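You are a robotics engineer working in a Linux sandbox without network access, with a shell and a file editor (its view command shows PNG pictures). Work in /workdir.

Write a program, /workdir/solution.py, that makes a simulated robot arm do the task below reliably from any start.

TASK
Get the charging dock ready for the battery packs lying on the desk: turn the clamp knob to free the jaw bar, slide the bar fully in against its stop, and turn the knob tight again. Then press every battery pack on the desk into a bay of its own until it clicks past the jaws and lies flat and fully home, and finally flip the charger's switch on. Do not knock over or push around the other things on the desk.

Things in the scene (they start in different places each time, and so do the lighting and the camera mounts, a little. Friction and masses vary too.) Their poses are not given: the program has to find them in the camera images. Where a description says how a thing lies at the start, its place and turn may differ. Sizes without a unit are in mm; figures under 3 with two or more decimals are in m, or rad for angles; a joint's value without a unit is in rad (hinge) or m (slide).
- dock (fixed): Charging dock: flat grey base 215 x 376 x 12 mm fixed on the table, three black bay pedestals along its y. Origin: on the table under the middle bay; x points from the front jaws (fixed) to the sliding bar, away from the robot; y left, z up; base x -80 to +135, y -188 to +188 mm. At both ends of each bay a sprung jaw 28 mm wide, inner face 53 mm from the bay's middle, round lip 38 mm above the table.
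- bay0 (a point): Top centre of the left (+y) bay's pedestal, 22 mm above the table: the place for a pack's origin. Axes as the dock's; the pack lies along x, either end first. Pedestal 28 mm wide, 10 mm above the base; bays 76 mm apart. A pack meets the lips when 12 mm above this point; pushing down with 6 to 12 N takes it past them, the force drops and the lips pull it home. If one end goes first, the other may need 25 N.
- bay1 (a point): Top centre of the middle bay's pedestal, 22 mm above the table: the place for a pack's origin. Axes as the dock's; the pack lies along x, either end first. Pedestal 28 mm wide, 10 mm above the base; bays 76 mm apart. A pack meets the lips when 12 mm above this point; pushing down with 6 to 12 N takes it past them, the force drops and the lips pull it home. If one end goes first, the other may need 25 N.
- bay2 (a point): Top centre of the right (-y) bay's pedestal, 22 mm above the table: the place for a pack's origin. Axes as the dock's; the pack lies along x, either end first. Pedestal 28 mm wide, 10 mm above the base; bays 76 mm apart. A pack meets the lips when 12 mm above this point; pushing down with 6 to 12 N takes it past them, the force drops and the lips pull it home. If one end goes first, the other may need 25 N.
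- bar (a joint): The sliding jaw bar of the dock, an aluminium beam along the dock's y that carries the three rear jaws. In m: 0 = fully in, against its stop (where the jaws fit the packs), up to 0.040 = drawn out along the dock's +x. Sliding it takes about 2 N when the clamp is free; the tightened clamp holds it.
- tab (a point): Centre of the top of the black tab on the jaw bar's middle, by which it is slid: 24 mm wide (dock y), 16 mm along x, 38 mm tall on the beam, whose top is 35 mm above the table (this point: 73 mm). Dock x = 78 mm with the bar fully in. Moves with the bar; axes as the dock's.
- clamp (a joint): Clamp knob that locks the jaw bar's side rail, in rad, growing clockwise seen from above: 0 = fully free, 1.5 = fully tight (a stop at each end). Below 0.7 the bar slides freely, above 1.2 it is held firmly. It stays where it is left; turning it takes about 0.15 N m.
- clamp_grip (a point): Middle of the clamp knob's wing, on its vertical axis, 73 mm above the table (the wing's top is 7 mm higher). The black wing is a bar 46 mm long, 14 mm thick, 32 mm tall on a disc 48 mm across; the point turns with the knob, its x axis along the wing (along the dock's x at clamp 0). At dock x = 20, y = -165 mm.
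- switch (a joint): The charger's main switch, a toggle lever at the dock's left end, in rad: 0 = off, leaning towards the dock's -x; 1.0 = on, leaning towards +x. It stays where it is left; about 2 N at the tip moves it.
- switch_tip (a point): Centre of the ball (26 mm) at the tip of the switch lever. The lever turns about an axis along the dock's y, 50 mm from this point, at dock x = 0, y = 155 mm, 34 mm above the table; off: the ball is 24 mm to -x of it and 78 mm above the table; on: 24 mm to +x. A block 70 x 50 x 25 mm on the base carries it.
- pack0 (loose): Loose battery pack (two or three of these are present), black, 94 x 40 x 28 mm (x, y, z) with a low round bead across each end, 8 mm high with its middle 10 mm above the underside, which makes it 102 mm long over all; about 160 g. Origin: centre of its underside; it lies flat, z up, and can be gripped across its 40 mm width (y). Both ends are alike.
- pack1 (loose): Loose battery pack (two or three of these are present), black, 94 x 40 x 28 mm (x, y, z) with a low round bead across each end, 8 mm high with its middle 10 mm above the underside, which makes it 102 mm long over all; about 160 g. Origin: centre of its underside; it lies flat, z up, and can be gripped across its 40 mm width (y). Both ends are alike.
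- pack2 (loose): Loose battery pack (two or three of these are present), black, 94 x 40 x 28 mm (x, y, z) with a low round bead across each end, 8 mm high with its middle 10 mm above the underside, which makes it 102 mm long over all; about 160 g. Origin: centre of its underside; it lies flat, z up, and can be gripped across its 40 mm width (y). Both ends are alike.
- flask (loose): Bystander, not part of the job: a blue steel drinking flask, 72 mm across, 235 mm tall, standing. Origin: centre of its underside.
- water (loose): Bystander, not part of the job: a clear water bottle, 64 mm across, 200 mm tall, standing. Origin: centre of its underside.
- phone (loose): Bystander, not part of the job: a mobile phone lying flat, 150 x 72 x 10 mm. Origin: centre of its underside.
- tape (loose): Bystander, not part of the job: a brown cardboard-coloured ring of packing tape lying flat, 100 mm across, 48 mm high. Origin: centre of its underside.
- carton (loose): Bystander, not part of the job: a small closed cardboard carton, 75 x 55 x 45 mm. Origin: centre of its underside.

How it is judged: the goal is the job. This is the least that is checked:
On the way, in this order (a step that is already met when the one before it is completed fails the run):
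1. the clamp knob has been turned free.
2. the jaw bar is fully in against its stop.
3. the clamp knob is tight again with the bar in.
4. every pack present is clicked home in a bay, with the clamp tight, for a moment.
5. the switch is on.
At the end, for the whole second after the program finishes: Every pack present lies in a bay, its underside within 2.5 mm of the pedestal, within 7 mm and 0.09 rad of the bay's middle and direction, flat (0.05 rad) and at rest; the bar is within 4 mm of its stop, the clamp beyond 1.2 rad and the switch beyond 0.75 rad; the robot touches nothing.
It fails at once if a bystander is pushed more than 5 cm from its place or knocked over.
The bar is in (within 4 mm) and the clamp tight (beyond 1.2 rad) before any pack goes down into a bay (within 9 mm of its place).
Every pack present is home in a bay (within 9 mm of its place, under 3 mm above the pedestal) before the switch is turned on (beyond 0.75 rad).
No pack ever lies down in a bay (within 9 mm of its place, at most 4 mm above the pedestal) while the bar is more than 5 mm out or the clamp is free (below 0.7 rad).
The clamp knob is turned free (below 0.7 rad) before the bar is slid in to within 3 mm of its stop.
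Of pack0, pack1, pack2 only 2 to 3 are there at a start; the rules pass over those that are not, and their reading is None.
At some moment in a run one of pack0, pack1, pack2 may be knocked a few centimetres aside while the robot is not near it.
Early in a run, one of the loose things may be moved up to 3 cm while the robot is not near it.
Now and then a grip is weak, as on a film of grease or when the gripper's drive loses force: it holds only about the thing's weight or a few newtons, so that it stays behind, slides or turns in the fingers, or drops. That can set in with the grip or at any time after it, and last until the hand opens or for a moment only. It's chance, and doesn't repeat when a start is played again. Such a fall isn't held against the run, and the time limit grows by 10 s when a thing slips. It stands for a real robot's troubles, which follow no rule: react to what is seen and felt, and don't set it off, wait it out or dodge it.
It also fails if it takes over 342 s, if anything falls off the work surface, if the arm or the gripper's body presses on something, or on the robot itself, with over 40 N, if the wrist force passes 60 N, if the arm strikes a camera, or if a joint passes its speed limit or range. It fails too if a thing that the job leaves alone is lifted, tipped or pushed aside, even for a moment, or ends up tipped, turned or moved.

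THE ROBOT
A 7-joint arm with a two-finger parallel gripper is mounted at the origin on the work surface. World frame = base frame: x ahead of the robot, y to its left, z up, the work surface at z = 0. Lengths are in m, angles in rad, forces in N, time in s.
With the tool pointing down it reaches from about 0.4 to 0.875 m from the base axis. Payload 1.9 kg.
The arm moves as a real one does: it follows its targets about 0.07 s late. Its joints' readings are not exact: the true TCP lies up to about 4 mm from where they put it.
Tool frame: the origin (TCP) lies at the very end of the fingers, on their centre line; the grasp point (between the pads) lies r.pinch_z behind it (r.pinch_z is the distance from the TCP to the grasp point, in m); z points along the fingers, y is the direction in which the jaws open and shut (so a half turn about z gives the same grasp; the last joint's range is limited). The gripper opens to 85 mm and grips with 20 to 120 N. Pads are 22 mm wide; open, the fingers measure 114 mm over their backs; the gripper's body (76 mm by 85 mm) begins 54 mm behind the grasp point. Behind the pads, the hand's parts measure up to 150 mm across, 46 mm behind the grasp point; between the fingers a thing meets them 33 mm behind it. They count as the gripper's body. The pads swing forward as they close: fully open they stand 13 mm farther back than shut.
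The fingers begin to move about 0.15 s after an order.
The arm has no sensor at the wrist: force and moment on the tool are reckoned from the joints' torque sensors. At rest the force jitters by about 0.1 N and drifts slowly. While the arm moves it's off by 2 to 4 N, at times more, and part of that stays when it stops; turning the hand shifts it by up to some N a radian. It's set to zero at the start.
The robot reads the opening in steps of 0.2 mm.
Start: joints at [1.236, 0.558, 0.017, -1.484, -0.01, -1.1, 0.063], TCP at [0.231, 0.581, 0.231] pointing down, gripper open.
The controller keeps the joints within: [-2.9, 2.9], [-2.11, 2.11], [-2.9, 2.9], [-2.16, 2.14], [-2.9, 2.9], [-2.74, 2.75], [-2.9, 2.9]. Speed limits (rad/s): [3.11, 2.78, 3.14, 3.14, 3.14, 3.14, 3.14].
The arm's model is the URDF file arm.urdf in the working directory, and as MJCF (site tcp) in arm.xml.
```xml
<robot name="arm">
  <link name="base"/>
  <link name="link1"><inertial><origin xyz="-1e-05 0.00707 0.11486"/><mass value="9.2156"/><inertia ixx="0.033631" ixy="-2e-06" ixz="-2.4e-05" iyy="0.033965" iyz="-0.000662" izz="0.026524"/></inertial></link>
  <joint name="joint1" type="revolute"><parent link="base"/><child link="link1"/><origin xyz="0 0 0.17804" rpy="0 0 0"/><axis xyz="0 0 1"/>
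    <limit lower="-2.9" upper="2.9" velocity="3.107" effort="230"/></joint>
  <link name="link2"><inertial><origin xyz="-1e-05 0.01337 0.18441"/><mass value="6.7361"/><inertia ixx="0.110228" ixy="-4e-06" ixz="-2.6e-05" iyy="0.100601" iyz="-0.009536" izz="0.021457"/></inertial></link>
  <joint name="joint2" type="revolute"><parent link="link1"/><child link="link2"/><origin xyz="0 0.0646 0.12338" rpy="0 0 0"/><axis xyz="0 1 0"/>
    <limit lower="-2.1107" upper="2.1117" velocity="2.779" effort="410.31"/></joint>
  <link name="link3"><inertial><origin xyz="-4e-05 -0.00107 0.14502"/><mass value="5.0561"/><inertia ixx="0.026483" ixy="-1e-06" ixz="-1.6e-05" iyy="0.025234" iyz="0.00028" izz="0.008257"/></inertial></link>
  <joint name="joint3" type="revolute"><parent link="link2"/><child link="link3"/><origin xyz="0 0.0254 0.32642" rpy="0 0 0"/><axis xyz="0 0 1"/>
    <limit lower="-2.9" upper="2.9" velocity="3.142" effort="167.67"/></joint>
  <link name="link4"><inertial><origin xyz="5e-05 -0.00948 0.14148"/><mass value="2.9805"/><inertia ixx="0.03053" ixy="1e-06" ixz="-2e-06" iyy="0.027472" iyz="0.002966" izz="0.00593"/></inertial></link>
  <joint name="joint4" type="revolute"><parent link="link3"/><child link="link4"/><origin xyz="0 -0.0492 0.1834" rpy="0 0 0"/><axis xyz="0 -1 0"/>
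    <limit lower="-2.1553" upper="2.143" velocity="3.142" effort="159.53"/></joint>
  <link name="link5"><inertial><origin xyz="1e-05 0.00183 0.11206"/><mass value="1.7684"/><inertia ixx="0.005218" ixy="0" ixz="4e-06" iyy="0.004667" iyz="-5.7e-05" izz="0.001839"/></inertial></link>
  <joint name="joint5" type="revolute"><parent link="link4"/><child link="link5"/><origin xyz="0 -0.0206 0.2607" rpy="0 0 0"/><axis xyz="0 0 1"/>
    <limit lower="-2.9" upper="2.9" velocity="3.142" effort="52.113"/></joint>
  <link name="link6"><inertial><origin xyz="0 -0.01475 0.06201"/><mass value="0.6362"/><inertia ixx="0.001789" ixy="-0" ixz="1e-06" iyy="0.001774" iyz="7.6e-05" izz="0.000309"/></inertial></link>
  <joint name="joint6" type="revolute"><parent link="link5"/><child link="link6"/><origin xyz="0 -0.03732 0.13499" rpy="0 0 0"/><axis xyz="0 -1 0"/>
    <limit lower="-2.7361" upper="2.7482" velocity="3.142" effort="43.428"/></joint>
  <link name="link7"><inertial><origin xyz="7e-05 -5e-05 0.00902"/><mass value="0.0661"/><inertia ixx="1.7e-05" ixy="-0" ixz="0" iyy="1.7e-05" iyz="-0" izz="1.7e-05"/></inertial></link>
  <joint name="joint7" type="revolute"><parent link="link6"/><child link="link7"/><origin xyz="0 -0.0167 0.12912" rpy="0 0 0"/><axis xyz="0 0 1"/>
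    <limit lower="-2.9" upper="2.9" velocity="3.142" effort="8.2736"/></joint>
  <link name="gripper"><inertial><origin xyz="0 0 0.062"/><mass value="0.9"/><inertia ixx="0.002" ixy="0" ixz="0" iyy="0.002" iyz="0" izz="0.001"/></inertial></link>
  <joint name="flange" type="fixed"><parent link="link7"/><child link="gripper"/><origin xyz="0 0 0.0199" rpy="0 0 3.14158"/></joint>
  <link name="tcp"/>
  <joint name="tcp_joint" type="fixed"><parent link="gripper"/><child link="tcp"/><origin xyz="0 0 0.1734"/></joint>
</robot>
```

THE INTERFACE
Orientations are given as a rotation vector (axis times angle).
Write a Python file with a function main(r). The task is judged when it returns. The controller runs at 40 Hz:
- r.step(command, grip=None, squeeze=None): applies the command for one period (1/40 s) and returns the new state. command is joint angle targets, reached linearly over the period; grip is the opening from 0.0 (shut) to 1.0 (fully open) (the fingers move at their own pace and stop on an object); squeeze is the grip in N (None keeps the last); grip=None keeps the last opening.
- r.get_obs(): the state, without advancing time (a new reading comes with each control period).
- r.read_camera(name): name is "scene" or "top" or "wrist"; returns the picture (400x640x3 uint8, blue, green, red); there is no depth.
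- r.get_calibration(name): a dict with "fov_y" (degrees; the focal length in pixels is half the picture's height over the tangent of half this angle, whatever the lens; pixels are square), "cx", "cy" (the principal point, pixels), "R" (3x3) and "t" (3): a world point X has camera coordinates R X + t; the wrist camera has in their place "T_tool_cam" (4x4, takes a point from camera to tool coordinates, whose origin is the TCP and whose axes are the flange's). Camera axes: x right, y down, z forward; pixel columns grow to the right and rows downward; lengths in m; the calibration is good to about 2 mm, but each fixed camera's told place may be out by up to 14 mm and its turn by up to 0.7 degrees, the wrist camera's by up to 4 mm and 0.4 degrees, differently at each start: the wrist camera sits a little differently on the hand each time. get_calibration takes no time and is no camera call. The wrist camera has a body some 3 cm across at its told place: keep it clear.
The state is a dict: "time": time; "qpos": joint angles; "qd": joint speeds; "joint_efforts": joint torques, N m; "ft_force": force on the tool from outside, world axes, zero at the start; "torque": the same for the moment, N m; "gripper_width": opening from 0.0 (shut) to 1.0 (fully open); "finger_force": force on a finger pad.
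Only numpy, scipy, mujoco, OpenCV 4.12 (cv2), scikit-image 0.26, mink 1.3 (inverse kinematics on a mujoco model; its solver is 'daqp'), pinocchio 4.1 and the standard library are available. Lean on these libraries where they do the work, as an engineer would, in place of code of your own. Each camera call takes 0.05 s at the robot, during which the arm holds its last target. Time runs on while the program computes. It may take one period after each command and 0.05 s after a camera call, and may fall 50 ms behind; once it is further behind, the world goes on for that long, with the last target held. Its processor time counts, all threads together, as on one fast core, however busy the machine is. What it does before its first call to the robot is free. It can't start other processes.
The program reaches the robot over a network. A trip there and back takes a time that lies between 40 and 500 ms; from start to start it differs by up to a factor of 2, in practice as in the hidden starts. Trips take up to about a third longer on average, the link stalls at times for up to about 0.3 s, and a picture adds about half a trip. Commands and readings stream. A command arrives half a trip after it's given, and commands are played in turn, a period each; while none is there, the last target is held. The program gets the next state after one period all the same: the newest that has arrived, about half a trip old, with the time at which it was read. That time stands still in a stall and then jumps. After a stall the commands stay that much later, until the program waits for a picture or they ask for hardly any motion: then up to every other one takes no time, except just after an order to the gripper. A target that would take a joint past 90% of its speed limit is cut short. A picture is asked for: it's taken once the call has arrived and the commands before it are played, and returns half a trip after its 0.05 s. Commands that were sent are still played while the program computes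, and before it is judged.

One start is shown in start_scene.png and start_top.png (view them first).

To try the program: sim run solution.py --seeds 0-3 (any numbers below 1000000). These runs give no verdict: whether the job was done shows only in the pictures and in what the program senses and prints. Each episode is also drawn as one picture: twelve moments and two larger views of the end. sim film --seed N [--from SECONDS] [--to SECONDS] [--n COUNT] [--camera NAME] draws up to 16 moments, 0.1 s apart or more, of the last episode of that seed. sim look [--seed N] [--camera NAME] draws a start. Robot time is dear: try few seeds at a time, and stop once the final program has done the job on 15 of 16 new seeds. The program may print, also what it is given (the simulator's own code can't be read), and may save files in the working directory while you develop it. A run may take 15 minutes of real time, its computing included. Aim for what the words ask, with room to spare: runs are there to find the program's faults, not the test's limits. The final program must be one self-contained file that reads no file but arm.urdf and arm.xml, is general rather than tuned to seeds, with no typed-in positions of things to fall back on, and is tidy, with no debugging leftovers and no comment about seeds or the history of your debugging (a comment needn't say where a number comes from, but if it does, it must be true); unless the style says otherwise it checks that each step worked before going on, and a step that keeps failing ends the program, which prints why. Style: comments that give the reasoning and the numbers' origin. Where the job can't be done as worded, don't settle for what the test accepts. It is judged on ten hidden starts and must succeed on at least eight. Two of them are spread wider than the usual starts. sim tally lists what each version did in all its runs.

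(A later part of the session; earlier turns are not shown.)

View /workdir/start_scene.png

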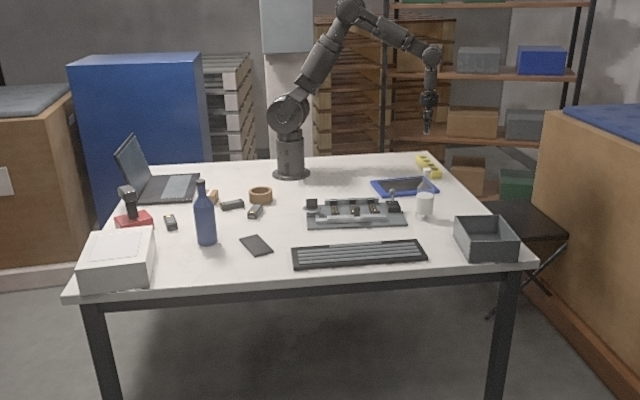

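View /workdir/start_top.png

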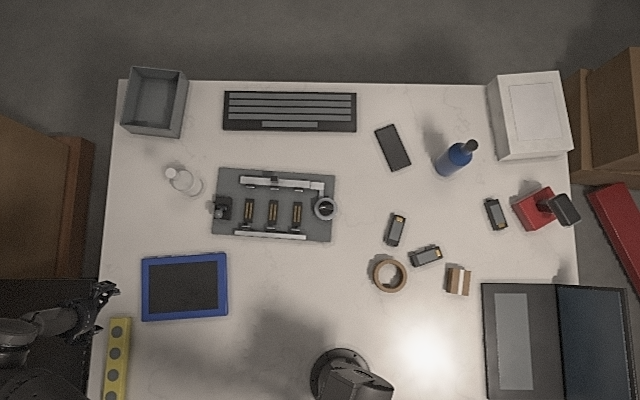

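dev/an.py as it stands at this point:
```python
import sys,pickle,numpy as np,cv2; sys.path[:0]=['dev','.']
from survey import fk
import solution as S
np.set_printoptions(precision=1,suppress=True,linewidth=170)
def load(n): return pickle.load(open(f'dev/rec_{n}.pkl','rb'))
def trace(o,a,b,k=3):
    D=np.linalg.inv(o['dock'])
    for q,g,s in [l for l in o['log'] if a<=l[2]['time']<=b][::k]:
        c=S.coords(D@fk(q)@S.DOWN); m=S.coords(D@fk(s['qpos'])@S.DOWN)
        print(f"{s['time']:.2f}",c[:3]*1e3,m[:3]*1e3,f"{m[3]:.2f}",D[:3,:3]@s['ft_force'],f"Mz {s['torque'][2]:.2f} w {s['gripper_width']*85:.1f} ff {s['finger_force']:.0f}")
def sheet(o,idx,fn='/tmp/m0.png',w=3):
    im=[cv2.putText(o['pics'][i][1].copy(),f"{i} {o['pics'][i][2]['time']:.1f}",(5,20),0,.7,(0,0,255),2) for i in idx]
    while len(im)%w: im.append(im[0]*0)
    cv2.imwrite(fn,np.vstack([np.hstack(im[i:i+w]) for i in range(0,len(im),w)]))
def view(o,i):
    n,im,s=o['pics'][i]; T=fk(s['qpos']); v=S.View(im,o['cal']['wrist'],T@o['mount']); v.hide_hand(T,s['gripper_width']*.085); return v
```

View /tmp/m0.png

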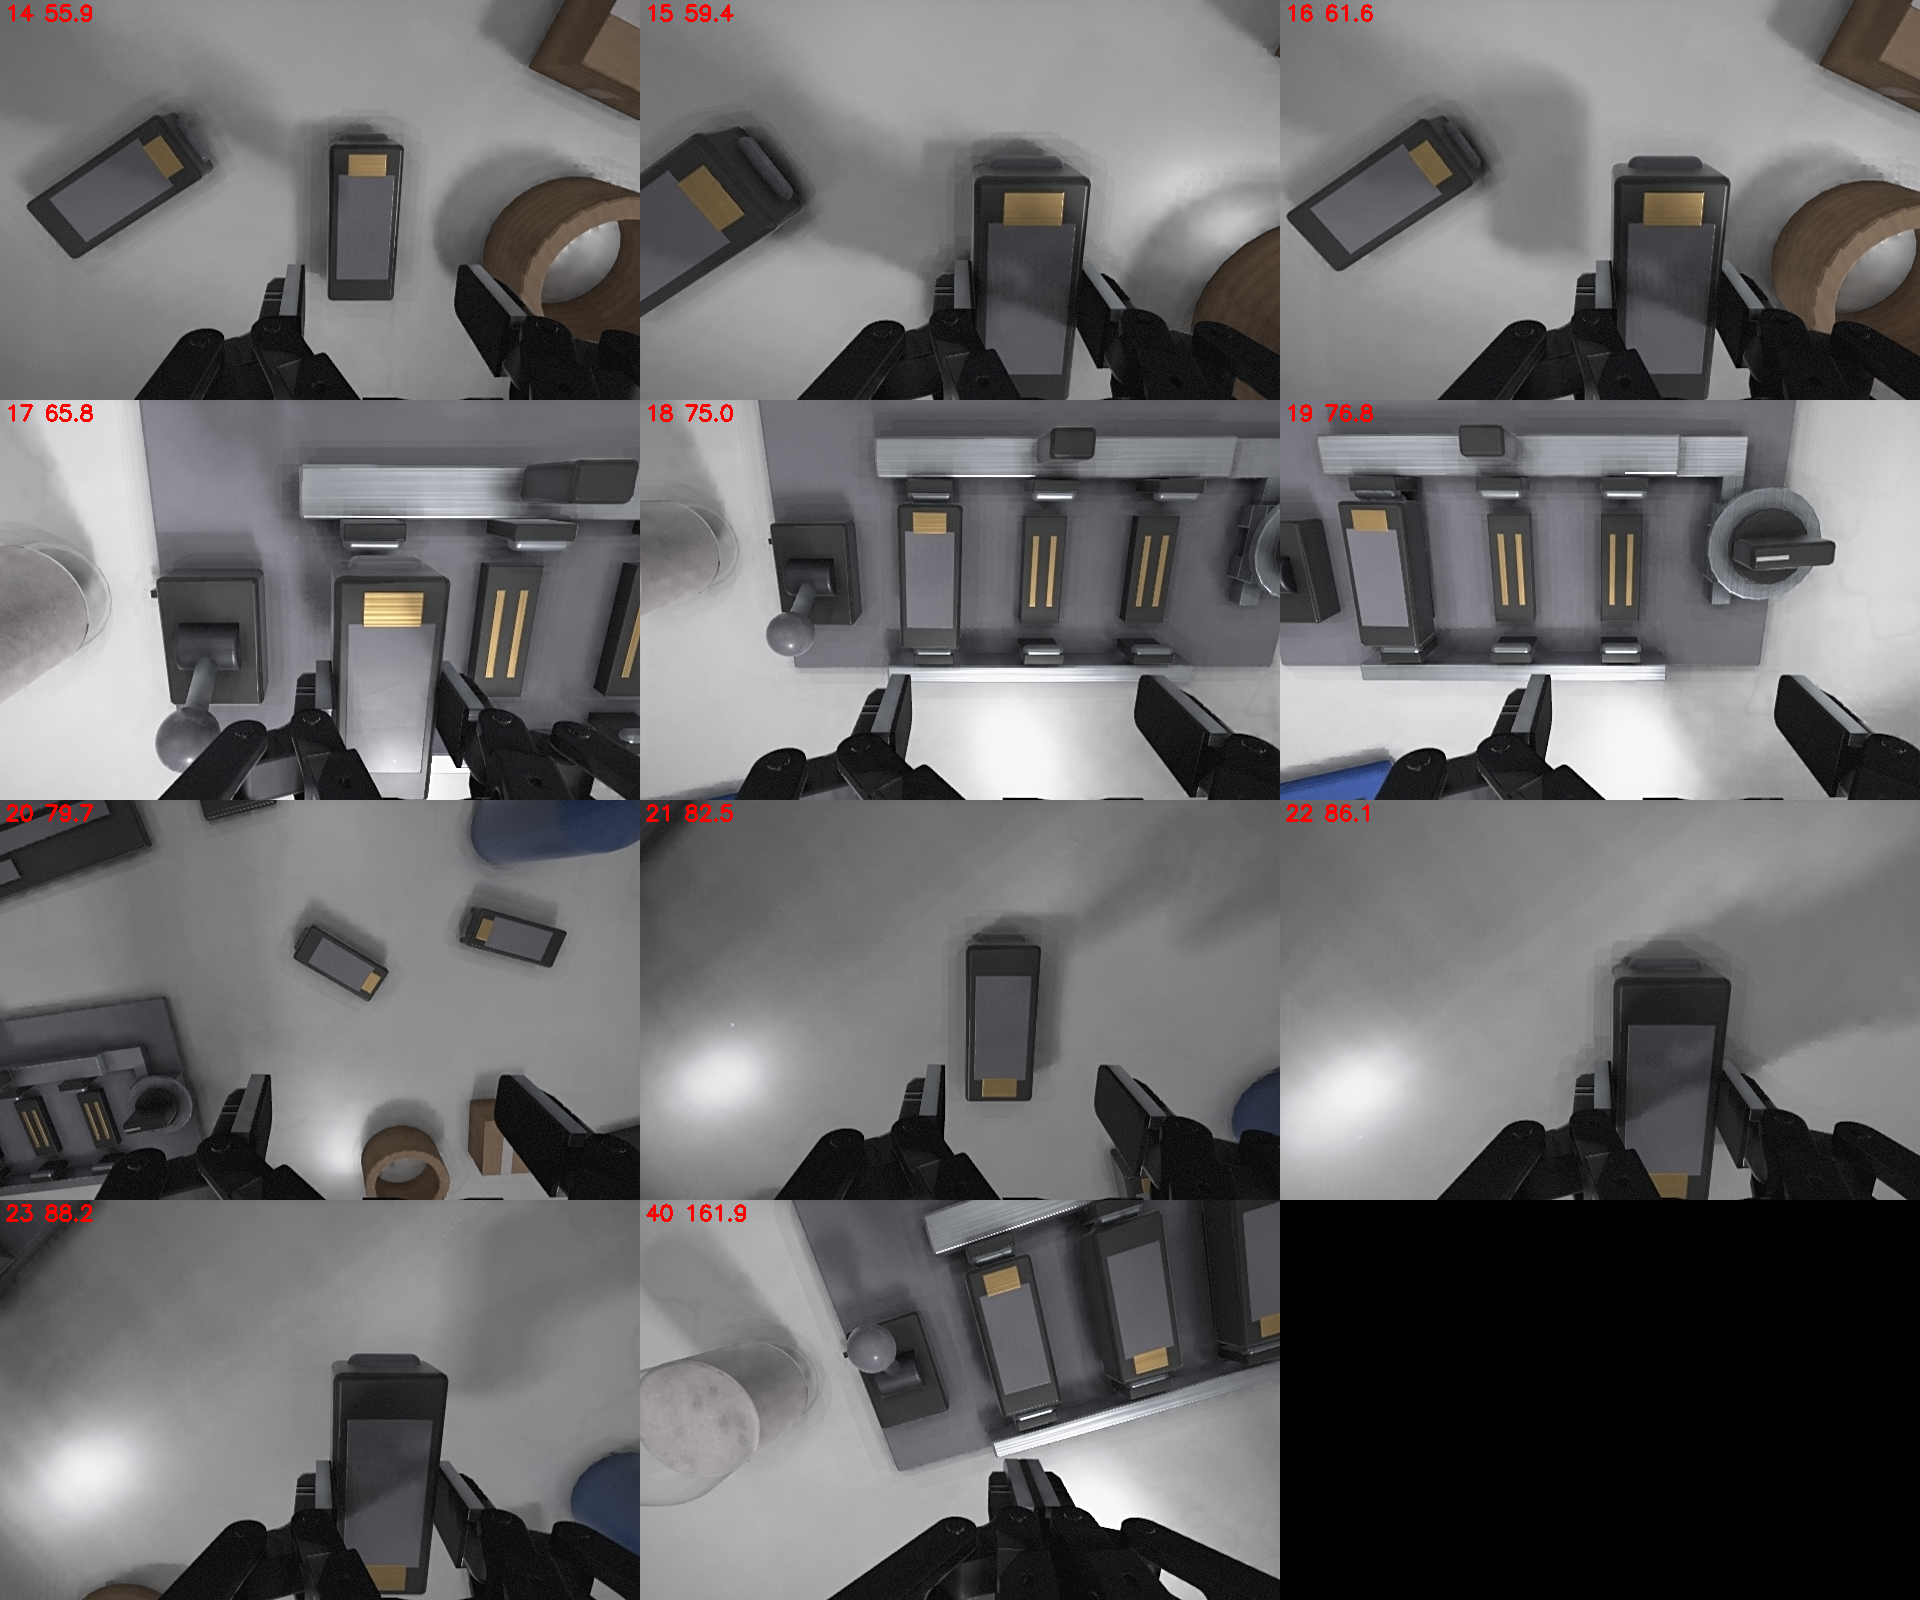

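```bash
cd /workdir; cat > dev/t5.py <<'E'
from an import *
o=load(5035); np.set_printoptions(precision=4); D=np.linalg.inv(o['dock'])
for i in list(range(1,13))+[18,19]:
    v=view(o,i); T=S.fit([v],o['dock'],S.STRIP_EDGES,S.ON_TABLE,(3,2)); A=S.fit([v],T,S.STRIP_EDGES,S.ANYHOW,(3,2))
    print(i,S.coords(D@T)[[0,1,3]],S.coords(D@A),S.support(v,T,S.STRIP_EDGES),S.coords(D@S.fit([v],o['dock'],S.BAR_EDGES,S.ON_TABLE,(3,2)))[[0,1,3]])
print(S.coords(D@S.fit([view(o,18),view(o,19)],o['dock'],S.STRIP_EDGES[64:],S.ANYHOW,(3,2))))
L=o['log']; t=np.array([l[2]['time'] for l in L]); qc=np.array([l[0] for l in L]); q=np.array([l[2]['qpos'] for l in L])
np.set_printoptions(precision=1)
for a,b in((26,27.2),(59.6,61.3),(72.9,73.9)):
    i0=np.searchsorted(t,a)
    for i in range(i0,np.searchsorted(t,b),3): print(round(t[i],2),(qc[i-7]-qc[i0-7])*1e3,(qc[i-7]-q[i])*1e3)
    print()
E
python dev/t5.py
```

```text
1 [ 0.0002 -0.      0.0004] [-0.0013 -0.     -0.0001 -0.0005  0.07    0.0028] [0.9846] [0.0017 0.0002 0.0124]
2 [-0.0001 -0.     -0.0002] [ 0.0005  0.0001  0.0003  0.0001 -0.0301  0.0043] [0.9846] [0.0012 0.0004 0.0139]
3 [ 0.     -0.      0.0003] [-0.0003  0.0002  0.0005 -0.0012  0.0193  0.0043] [0.9846] [-0.0001  0.0004 -0.0027]
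4 [ 0.0001  0.     -0.0001] [-0.0002 -0.0003  0.0007  0.0017  0.021  -0.0057] [0.9846] [-0.0004 -0.0003  0.0062]
5 [-0.      0.     -0.0005] [-0.0005 -0.0001  0.0004 -0.0001  0.0273 -0.0052] [0.9846] [ 0.002  -0.0017  0.0047]
6 [ 0.0003  0.     -0.0075] [ 0.0017 -0.0009  0.0043 -0.0139 -0.0115  0.0257] [0.925] [ 0.     -0.0012  0.0019]
7 [0.0001 0.0002 0.0011] [ 0.0003 -0.0006  0.0013  0.0039  0.0151 -0.0082] [0.9842] [ 0.0001 -0.0007  0.0035]
8 [ 0.0002 -0.0003 -0.0004] [-0.0004 -0.0003 -0.     -0.0006  0.0295  0.0007] [0.9844] [ 0.0016  0.0008 -0.0121]
9 [ 0.0003 -0.0002  0.0018] [-0.0004 -0.0001 -0.0004  0.0004  0.0214  0.0016] [0.9819] [-0.001  -0.0003  0.0014]
10 [ 0.     -0.0001  0.0003] [-0.0006 -0.0001 -0.0001  0.0002  0.0294  0.0007] [0.9844] [ 0.0001 -0.0001  0.0014]
11 [0.0001 0.0001 0.002 ] [ 0.0004 -0.0008  0.0015  0.0062  0.0131 -0.0128] [0.9709] [ 0.0003 -0.0019  0.0014]
12 [-0.0003  0.0002  0.0018] [ 0.0008 -0.0007  0.0058 -0.001  -0.0051  0.0414] [0.9434] [ 0.  0. -0.]
18 [-0.     -0.      0.0005] [ 0.0003  0.0012  0.0033 -0.0036  0.0144  0.023 ] [0.6028] [-0.0004  0.0002  0.0027]
19 [0.0002 0.0001 0.0006] [-0.0005  0.0007  0.0018 -0.0057  0.0455  0.0448] [0.6075] [-0.0003 -0.0004 -0.0013]
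[-0.0006  0.      0.0003 -0.0012  0.0368  0.0027]
26.01 [0. 0. 0. 0. 0. 0. 0.] [ 1.  -0.8 -0.2 -1.8  0.1 -0.3 -1.8]
26.08 [-0.1  0.6  0.   0.9 -0.  -0.3 -0.1] [ 0.9 -0.1 -0.1 -0.9  0.1 -0.  -1.3]
26.15 [-0.1  0.6  0.   0.9 -0.  -0.3 -0.1] [ 0.9 -0.1 -0.1 -0.9  0.1  0.  -0.9]
26.22 [-0.   1.2 -0.1  0.7  0.1  0.5 -0.2] [ 1.   0.5 -0.3 -1.1  0.2  0.8 -0.6]
26.3 [ 0.3  3.5 -0.6 -0.2  0.5  3.7 -0.5] [ 1.3  2.8 -0.7 -2.   0.6  3.8 -0.3]
26.38 [ 0.9  8.  -1.6 -1.8  1.3  9.8 -1.2] [ 1.9  3.4 -1.7 -3.6  1.4  0.5 -0. ]
26.46 [ 1.6 14.7 -2.8 -4.2  2.4 18.9 -2. ] [ 2.6  1.9 -3.  -6.   2.5 -1.5 -0. ]
26.53 [ 2.2 23.  -3.8 -7.1  3.3 30.1 -2.7] [ 3.2 -0.6 -3.9 -6.   3.3 -3.   0. ]
26.61 [  2.7  32.2  -4.5 -10.2   3.9  42.5  -3.2] [ 3.7 -2.7 -4.7 -3.4  4.  -3.4  0. ]
26.68 [  3.   41.5  -5.  -13.2   4.4  54.7  -3.6] [ 3.7 -4.  -4.4 -1.8  4.5 -3.4 -0. ]
26.76 [  3.2  50.   -5.3 -15.7   4.7  65.8  -3.8] [ 2.8 -4.2 -2.7 -1.   4.7 -2.9 -0. ]
26.82 [  3.3  56.8  -5.5 -17.6   4.8  74.5  -3.9] [ 2.  -2.4 -1.8 -1.   4.9 -0.6 -0. ]
26.91 [  3.3  61.5  -5.6 -18.9   4.9  80.4  -4. ] [ 1.1 -2.6 -1.1 -0.5  2.6 -1.1 -0. ]
26.98 [  3.3  63.9  -5.6 -19.5   4.9  83.4  -4. ] [ 0.6 -1.4 -0.9 -0.5  2.  -0.1 -0. ]
27.06 [  3.3  64.5  -5.6 -19.7   4.9  84.2  -4. ] [ 0.2 -0.8 -0.6 -0.5  1.4  0.1 -0. ]
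27.12 [  3.3  64.5  -5.6 -19.7   4.9  84.2  -4. ] [ 0.1 -0.7 -0.4 -0.4  1.   0.1 -0. ]

59.61 [0. 0. 0. 0. 0. 0. 0.] [ 0.1 -0.3  0.1 -0.1 -0.9 -0.1 -0.3]
59.68 [0. 0. 0. 0. 0. 0. 0.] [ 0.1 -0.3  0.1 -0.1 -0.9 -0.1 -0.3]
59.76 [-0.  -0.   0.   0.   0.  -0.1 -0. ] [ 0.1 -0.4  0.1 -0.1 -0.9 -0.2 -0.3]
59.82 [-0.  -2.   0.   0.2  0.  -2.2 -0. ] [ 0.1 -2.3  0.1  0.1 -0.9 -2.3 -0.3]
59.91 [-0.  -6.3  0.   0.6  0.  -6.9 -0. ] [ 0.2 -4.6  0.1  0.6 -0.9 -4.4 -0.3]
59.98 [ -0.   -9.3   0.    0.9   0.  -10.2  -0. ] [ 0.1 -4.6  0.   0.8 -0.9 -3.8 -0.3]
60.04 [ -0.   -9.6   0.    0.9   0.  -10.6  -0. ] [ 0.1 -2.9  0.1  0.9 -0.9 -3.1 -0.3]
60.13 [ -0.   -9.6   0.    0.9   0.  -10.6  -0. ] [ 0.2 -1.6  0.   0.9 -0.9 -1.8 -0.3]
60.21 [ -0.  -10.7   0.    1.    0.  -11.7  -0. ] [ 0.1 -0.7  0.1  1.  -0.9  0.6 -0.3]
60.28 [ -0.  -16.5   0.    1.7   0.  -18.2  -0. ] [ 0.2 -0.8  0.   1.7 -0.9  2.5 -0.3]
60.36 [ -0.  -28.9   0.    3.2   0.  -32.1  -0. ] [ 0.2  2.4  0.1  3.1 -0.9  6.9 -0.3]
60.43 [ -0.  -46.6   0.    5.7   0.  -52.3  -0. ] [ 0.1  5.4  0.1  5.7 -0.9  8.7 -0.3]
60.5 [ -0.  -66.8   0.    9.3   0.  -76.1  -0. ] [ 0.1  5.5  0.1  7.8 -0.9  6.3 -0.3]
60.58 [ -0.  -86.2   0.1  13.4   0.  -99.6  -0. ] [ 0.1  9.1  0.1  6.7 -0.9  7.4 -0.3]
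60.66 [  -0.1 -101.6    0.1   17.1    0.  -118.7   -0. ] [ 0.1  8.6  0.2  4.7 -0.9  5.  -0.3]
60.73 [  -0.1 -111.1    0.1   19.6    0.  -130.8   -0. ] [ 0.1  6.6  0.2  3.1 -0.9  2.  -0.4]
60.81 [  -0.1 -114.8    0.1   20.6   -0.  -135.4   -0. ] [ 0.1  3.8  0.2  2.4 -0.9  0.2 -0.3]
60.88 [  -0.1 -115.1    0.1   20.7   -0.  -135.8   -0. ] [ 0.1  3.6  0.2  1.9 -0.9  0.  -0.3]
60.95 [  -0.1 -115.1    0.1   20.7   -0.  -135.8   -0. ] [ 0.1  3.6  0.2  1.4 -0.9  0.1 -0.3]
61.02 [  -0.1 -115.1    0.1   20.7   -0.  -135.8   -0. ] [ 0.1  3.6  0.2  1.  -0.9  0.  -0.3]
61.1 [  -0.1 -115.1    0.1   20.7   -0.  -135.8   -0. ] [ 0.1  3.1  0.1  0.6 -0.9  0.1 -0.3]
61.18 [  -0.1 -115.1    0.1   20.7   -0.  -135.8   -0. ] [ 0.1  2.   0.2  0.5 -0.9  0.1 -0.3]
61.26 [  -0.1 -115.1    0.1   20.7   -0.  -135.8   -0. ] [ 0.1  1.   0.2  0.3 -0.9  0.  -0.3]

72.91 [0. 0. 0. 0. 0. 0. 0.] [ 0.9 -0.4  0.  -0.1  0.9 -2.4 -0.1]
72.99 [0. 0. 0. 0. 0. 0. 0.] [ 0.9 -0.4  0.  -0.1  0.9 -2.4 -0.1]
73.06 [-0.  -0.1  0.   0.  -0.  -0.1  0. ] [ 0.9 -0.5  0.  -0.1  0.9 -2.5 -0.1]
73.14 [-0.1 -3.7  0.2  0.6 -0.1 -4.4  0. ] [ 0.9 -2.7  0.2  0.6  0.8  0.1 -0. ]
73.22 [ -0.6 -16.4   1.    2.9  -0.5 -19.3   0.2] [ 0.8 -3.3  0.4  2.8  0.3  6.6  0.1]
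73.28 [ -1.2 -38.2   1.8   7.8  -0.6 -46.   -0.1] [ 0.7 -3.7  0.   7.5  0.3  6.2 -0.2]
73.37 [ -1.5 -65.2   2.3  15.7  -0.1 -81.   -1. ] [ 0.6  2.6 -0.1  7.8  0.7 11.  -1.1]
73.43 [  -1.7  -92.2    2.6   25.8    0.6 -118.    -2.1] [ 0.4  1.8  0.2  8.1  1.4  5.5 -2.2]
73.52 [  -1.8 -114.1    2.7   35.6    1.2 -149.7   -3.1] [ 0.4  5.3  0.3  7.1  2.1  5.3 -3.1]
73.59 [  -1.8 -127.9    2.7   42.6    1.7 -170.5   -3.7] [ 0.3  4.2  0.3  7.1  2.6  1.2 -2.5]
73.67 [  -1.8 -133.2    2.7   45.5    1.8 -178.7   -3.9] [ 0.3  1.9  0.3  5.7  2.7 -1.5 -1.9]
73.74 [  -1.8 -133.6    2.7   45.7    1.8 -179.3   -4. ] [ 0.3  1.3  0.3  4.5  2.7 -1.2 -1.4]
73.82 [  -1.8 -133.6    2.7   45.7    1.8 -179.3   -4. ] [ 0.3  1.3  0.3  3.6  2.7 -0.9 -0.5]
73.89 [  -2.8 -135.5    2.7   43.3    2.5 -179.3   -5.9] [ 0.8 -0.2  0.3  1.3  3.3 -0.6  3. ]
```

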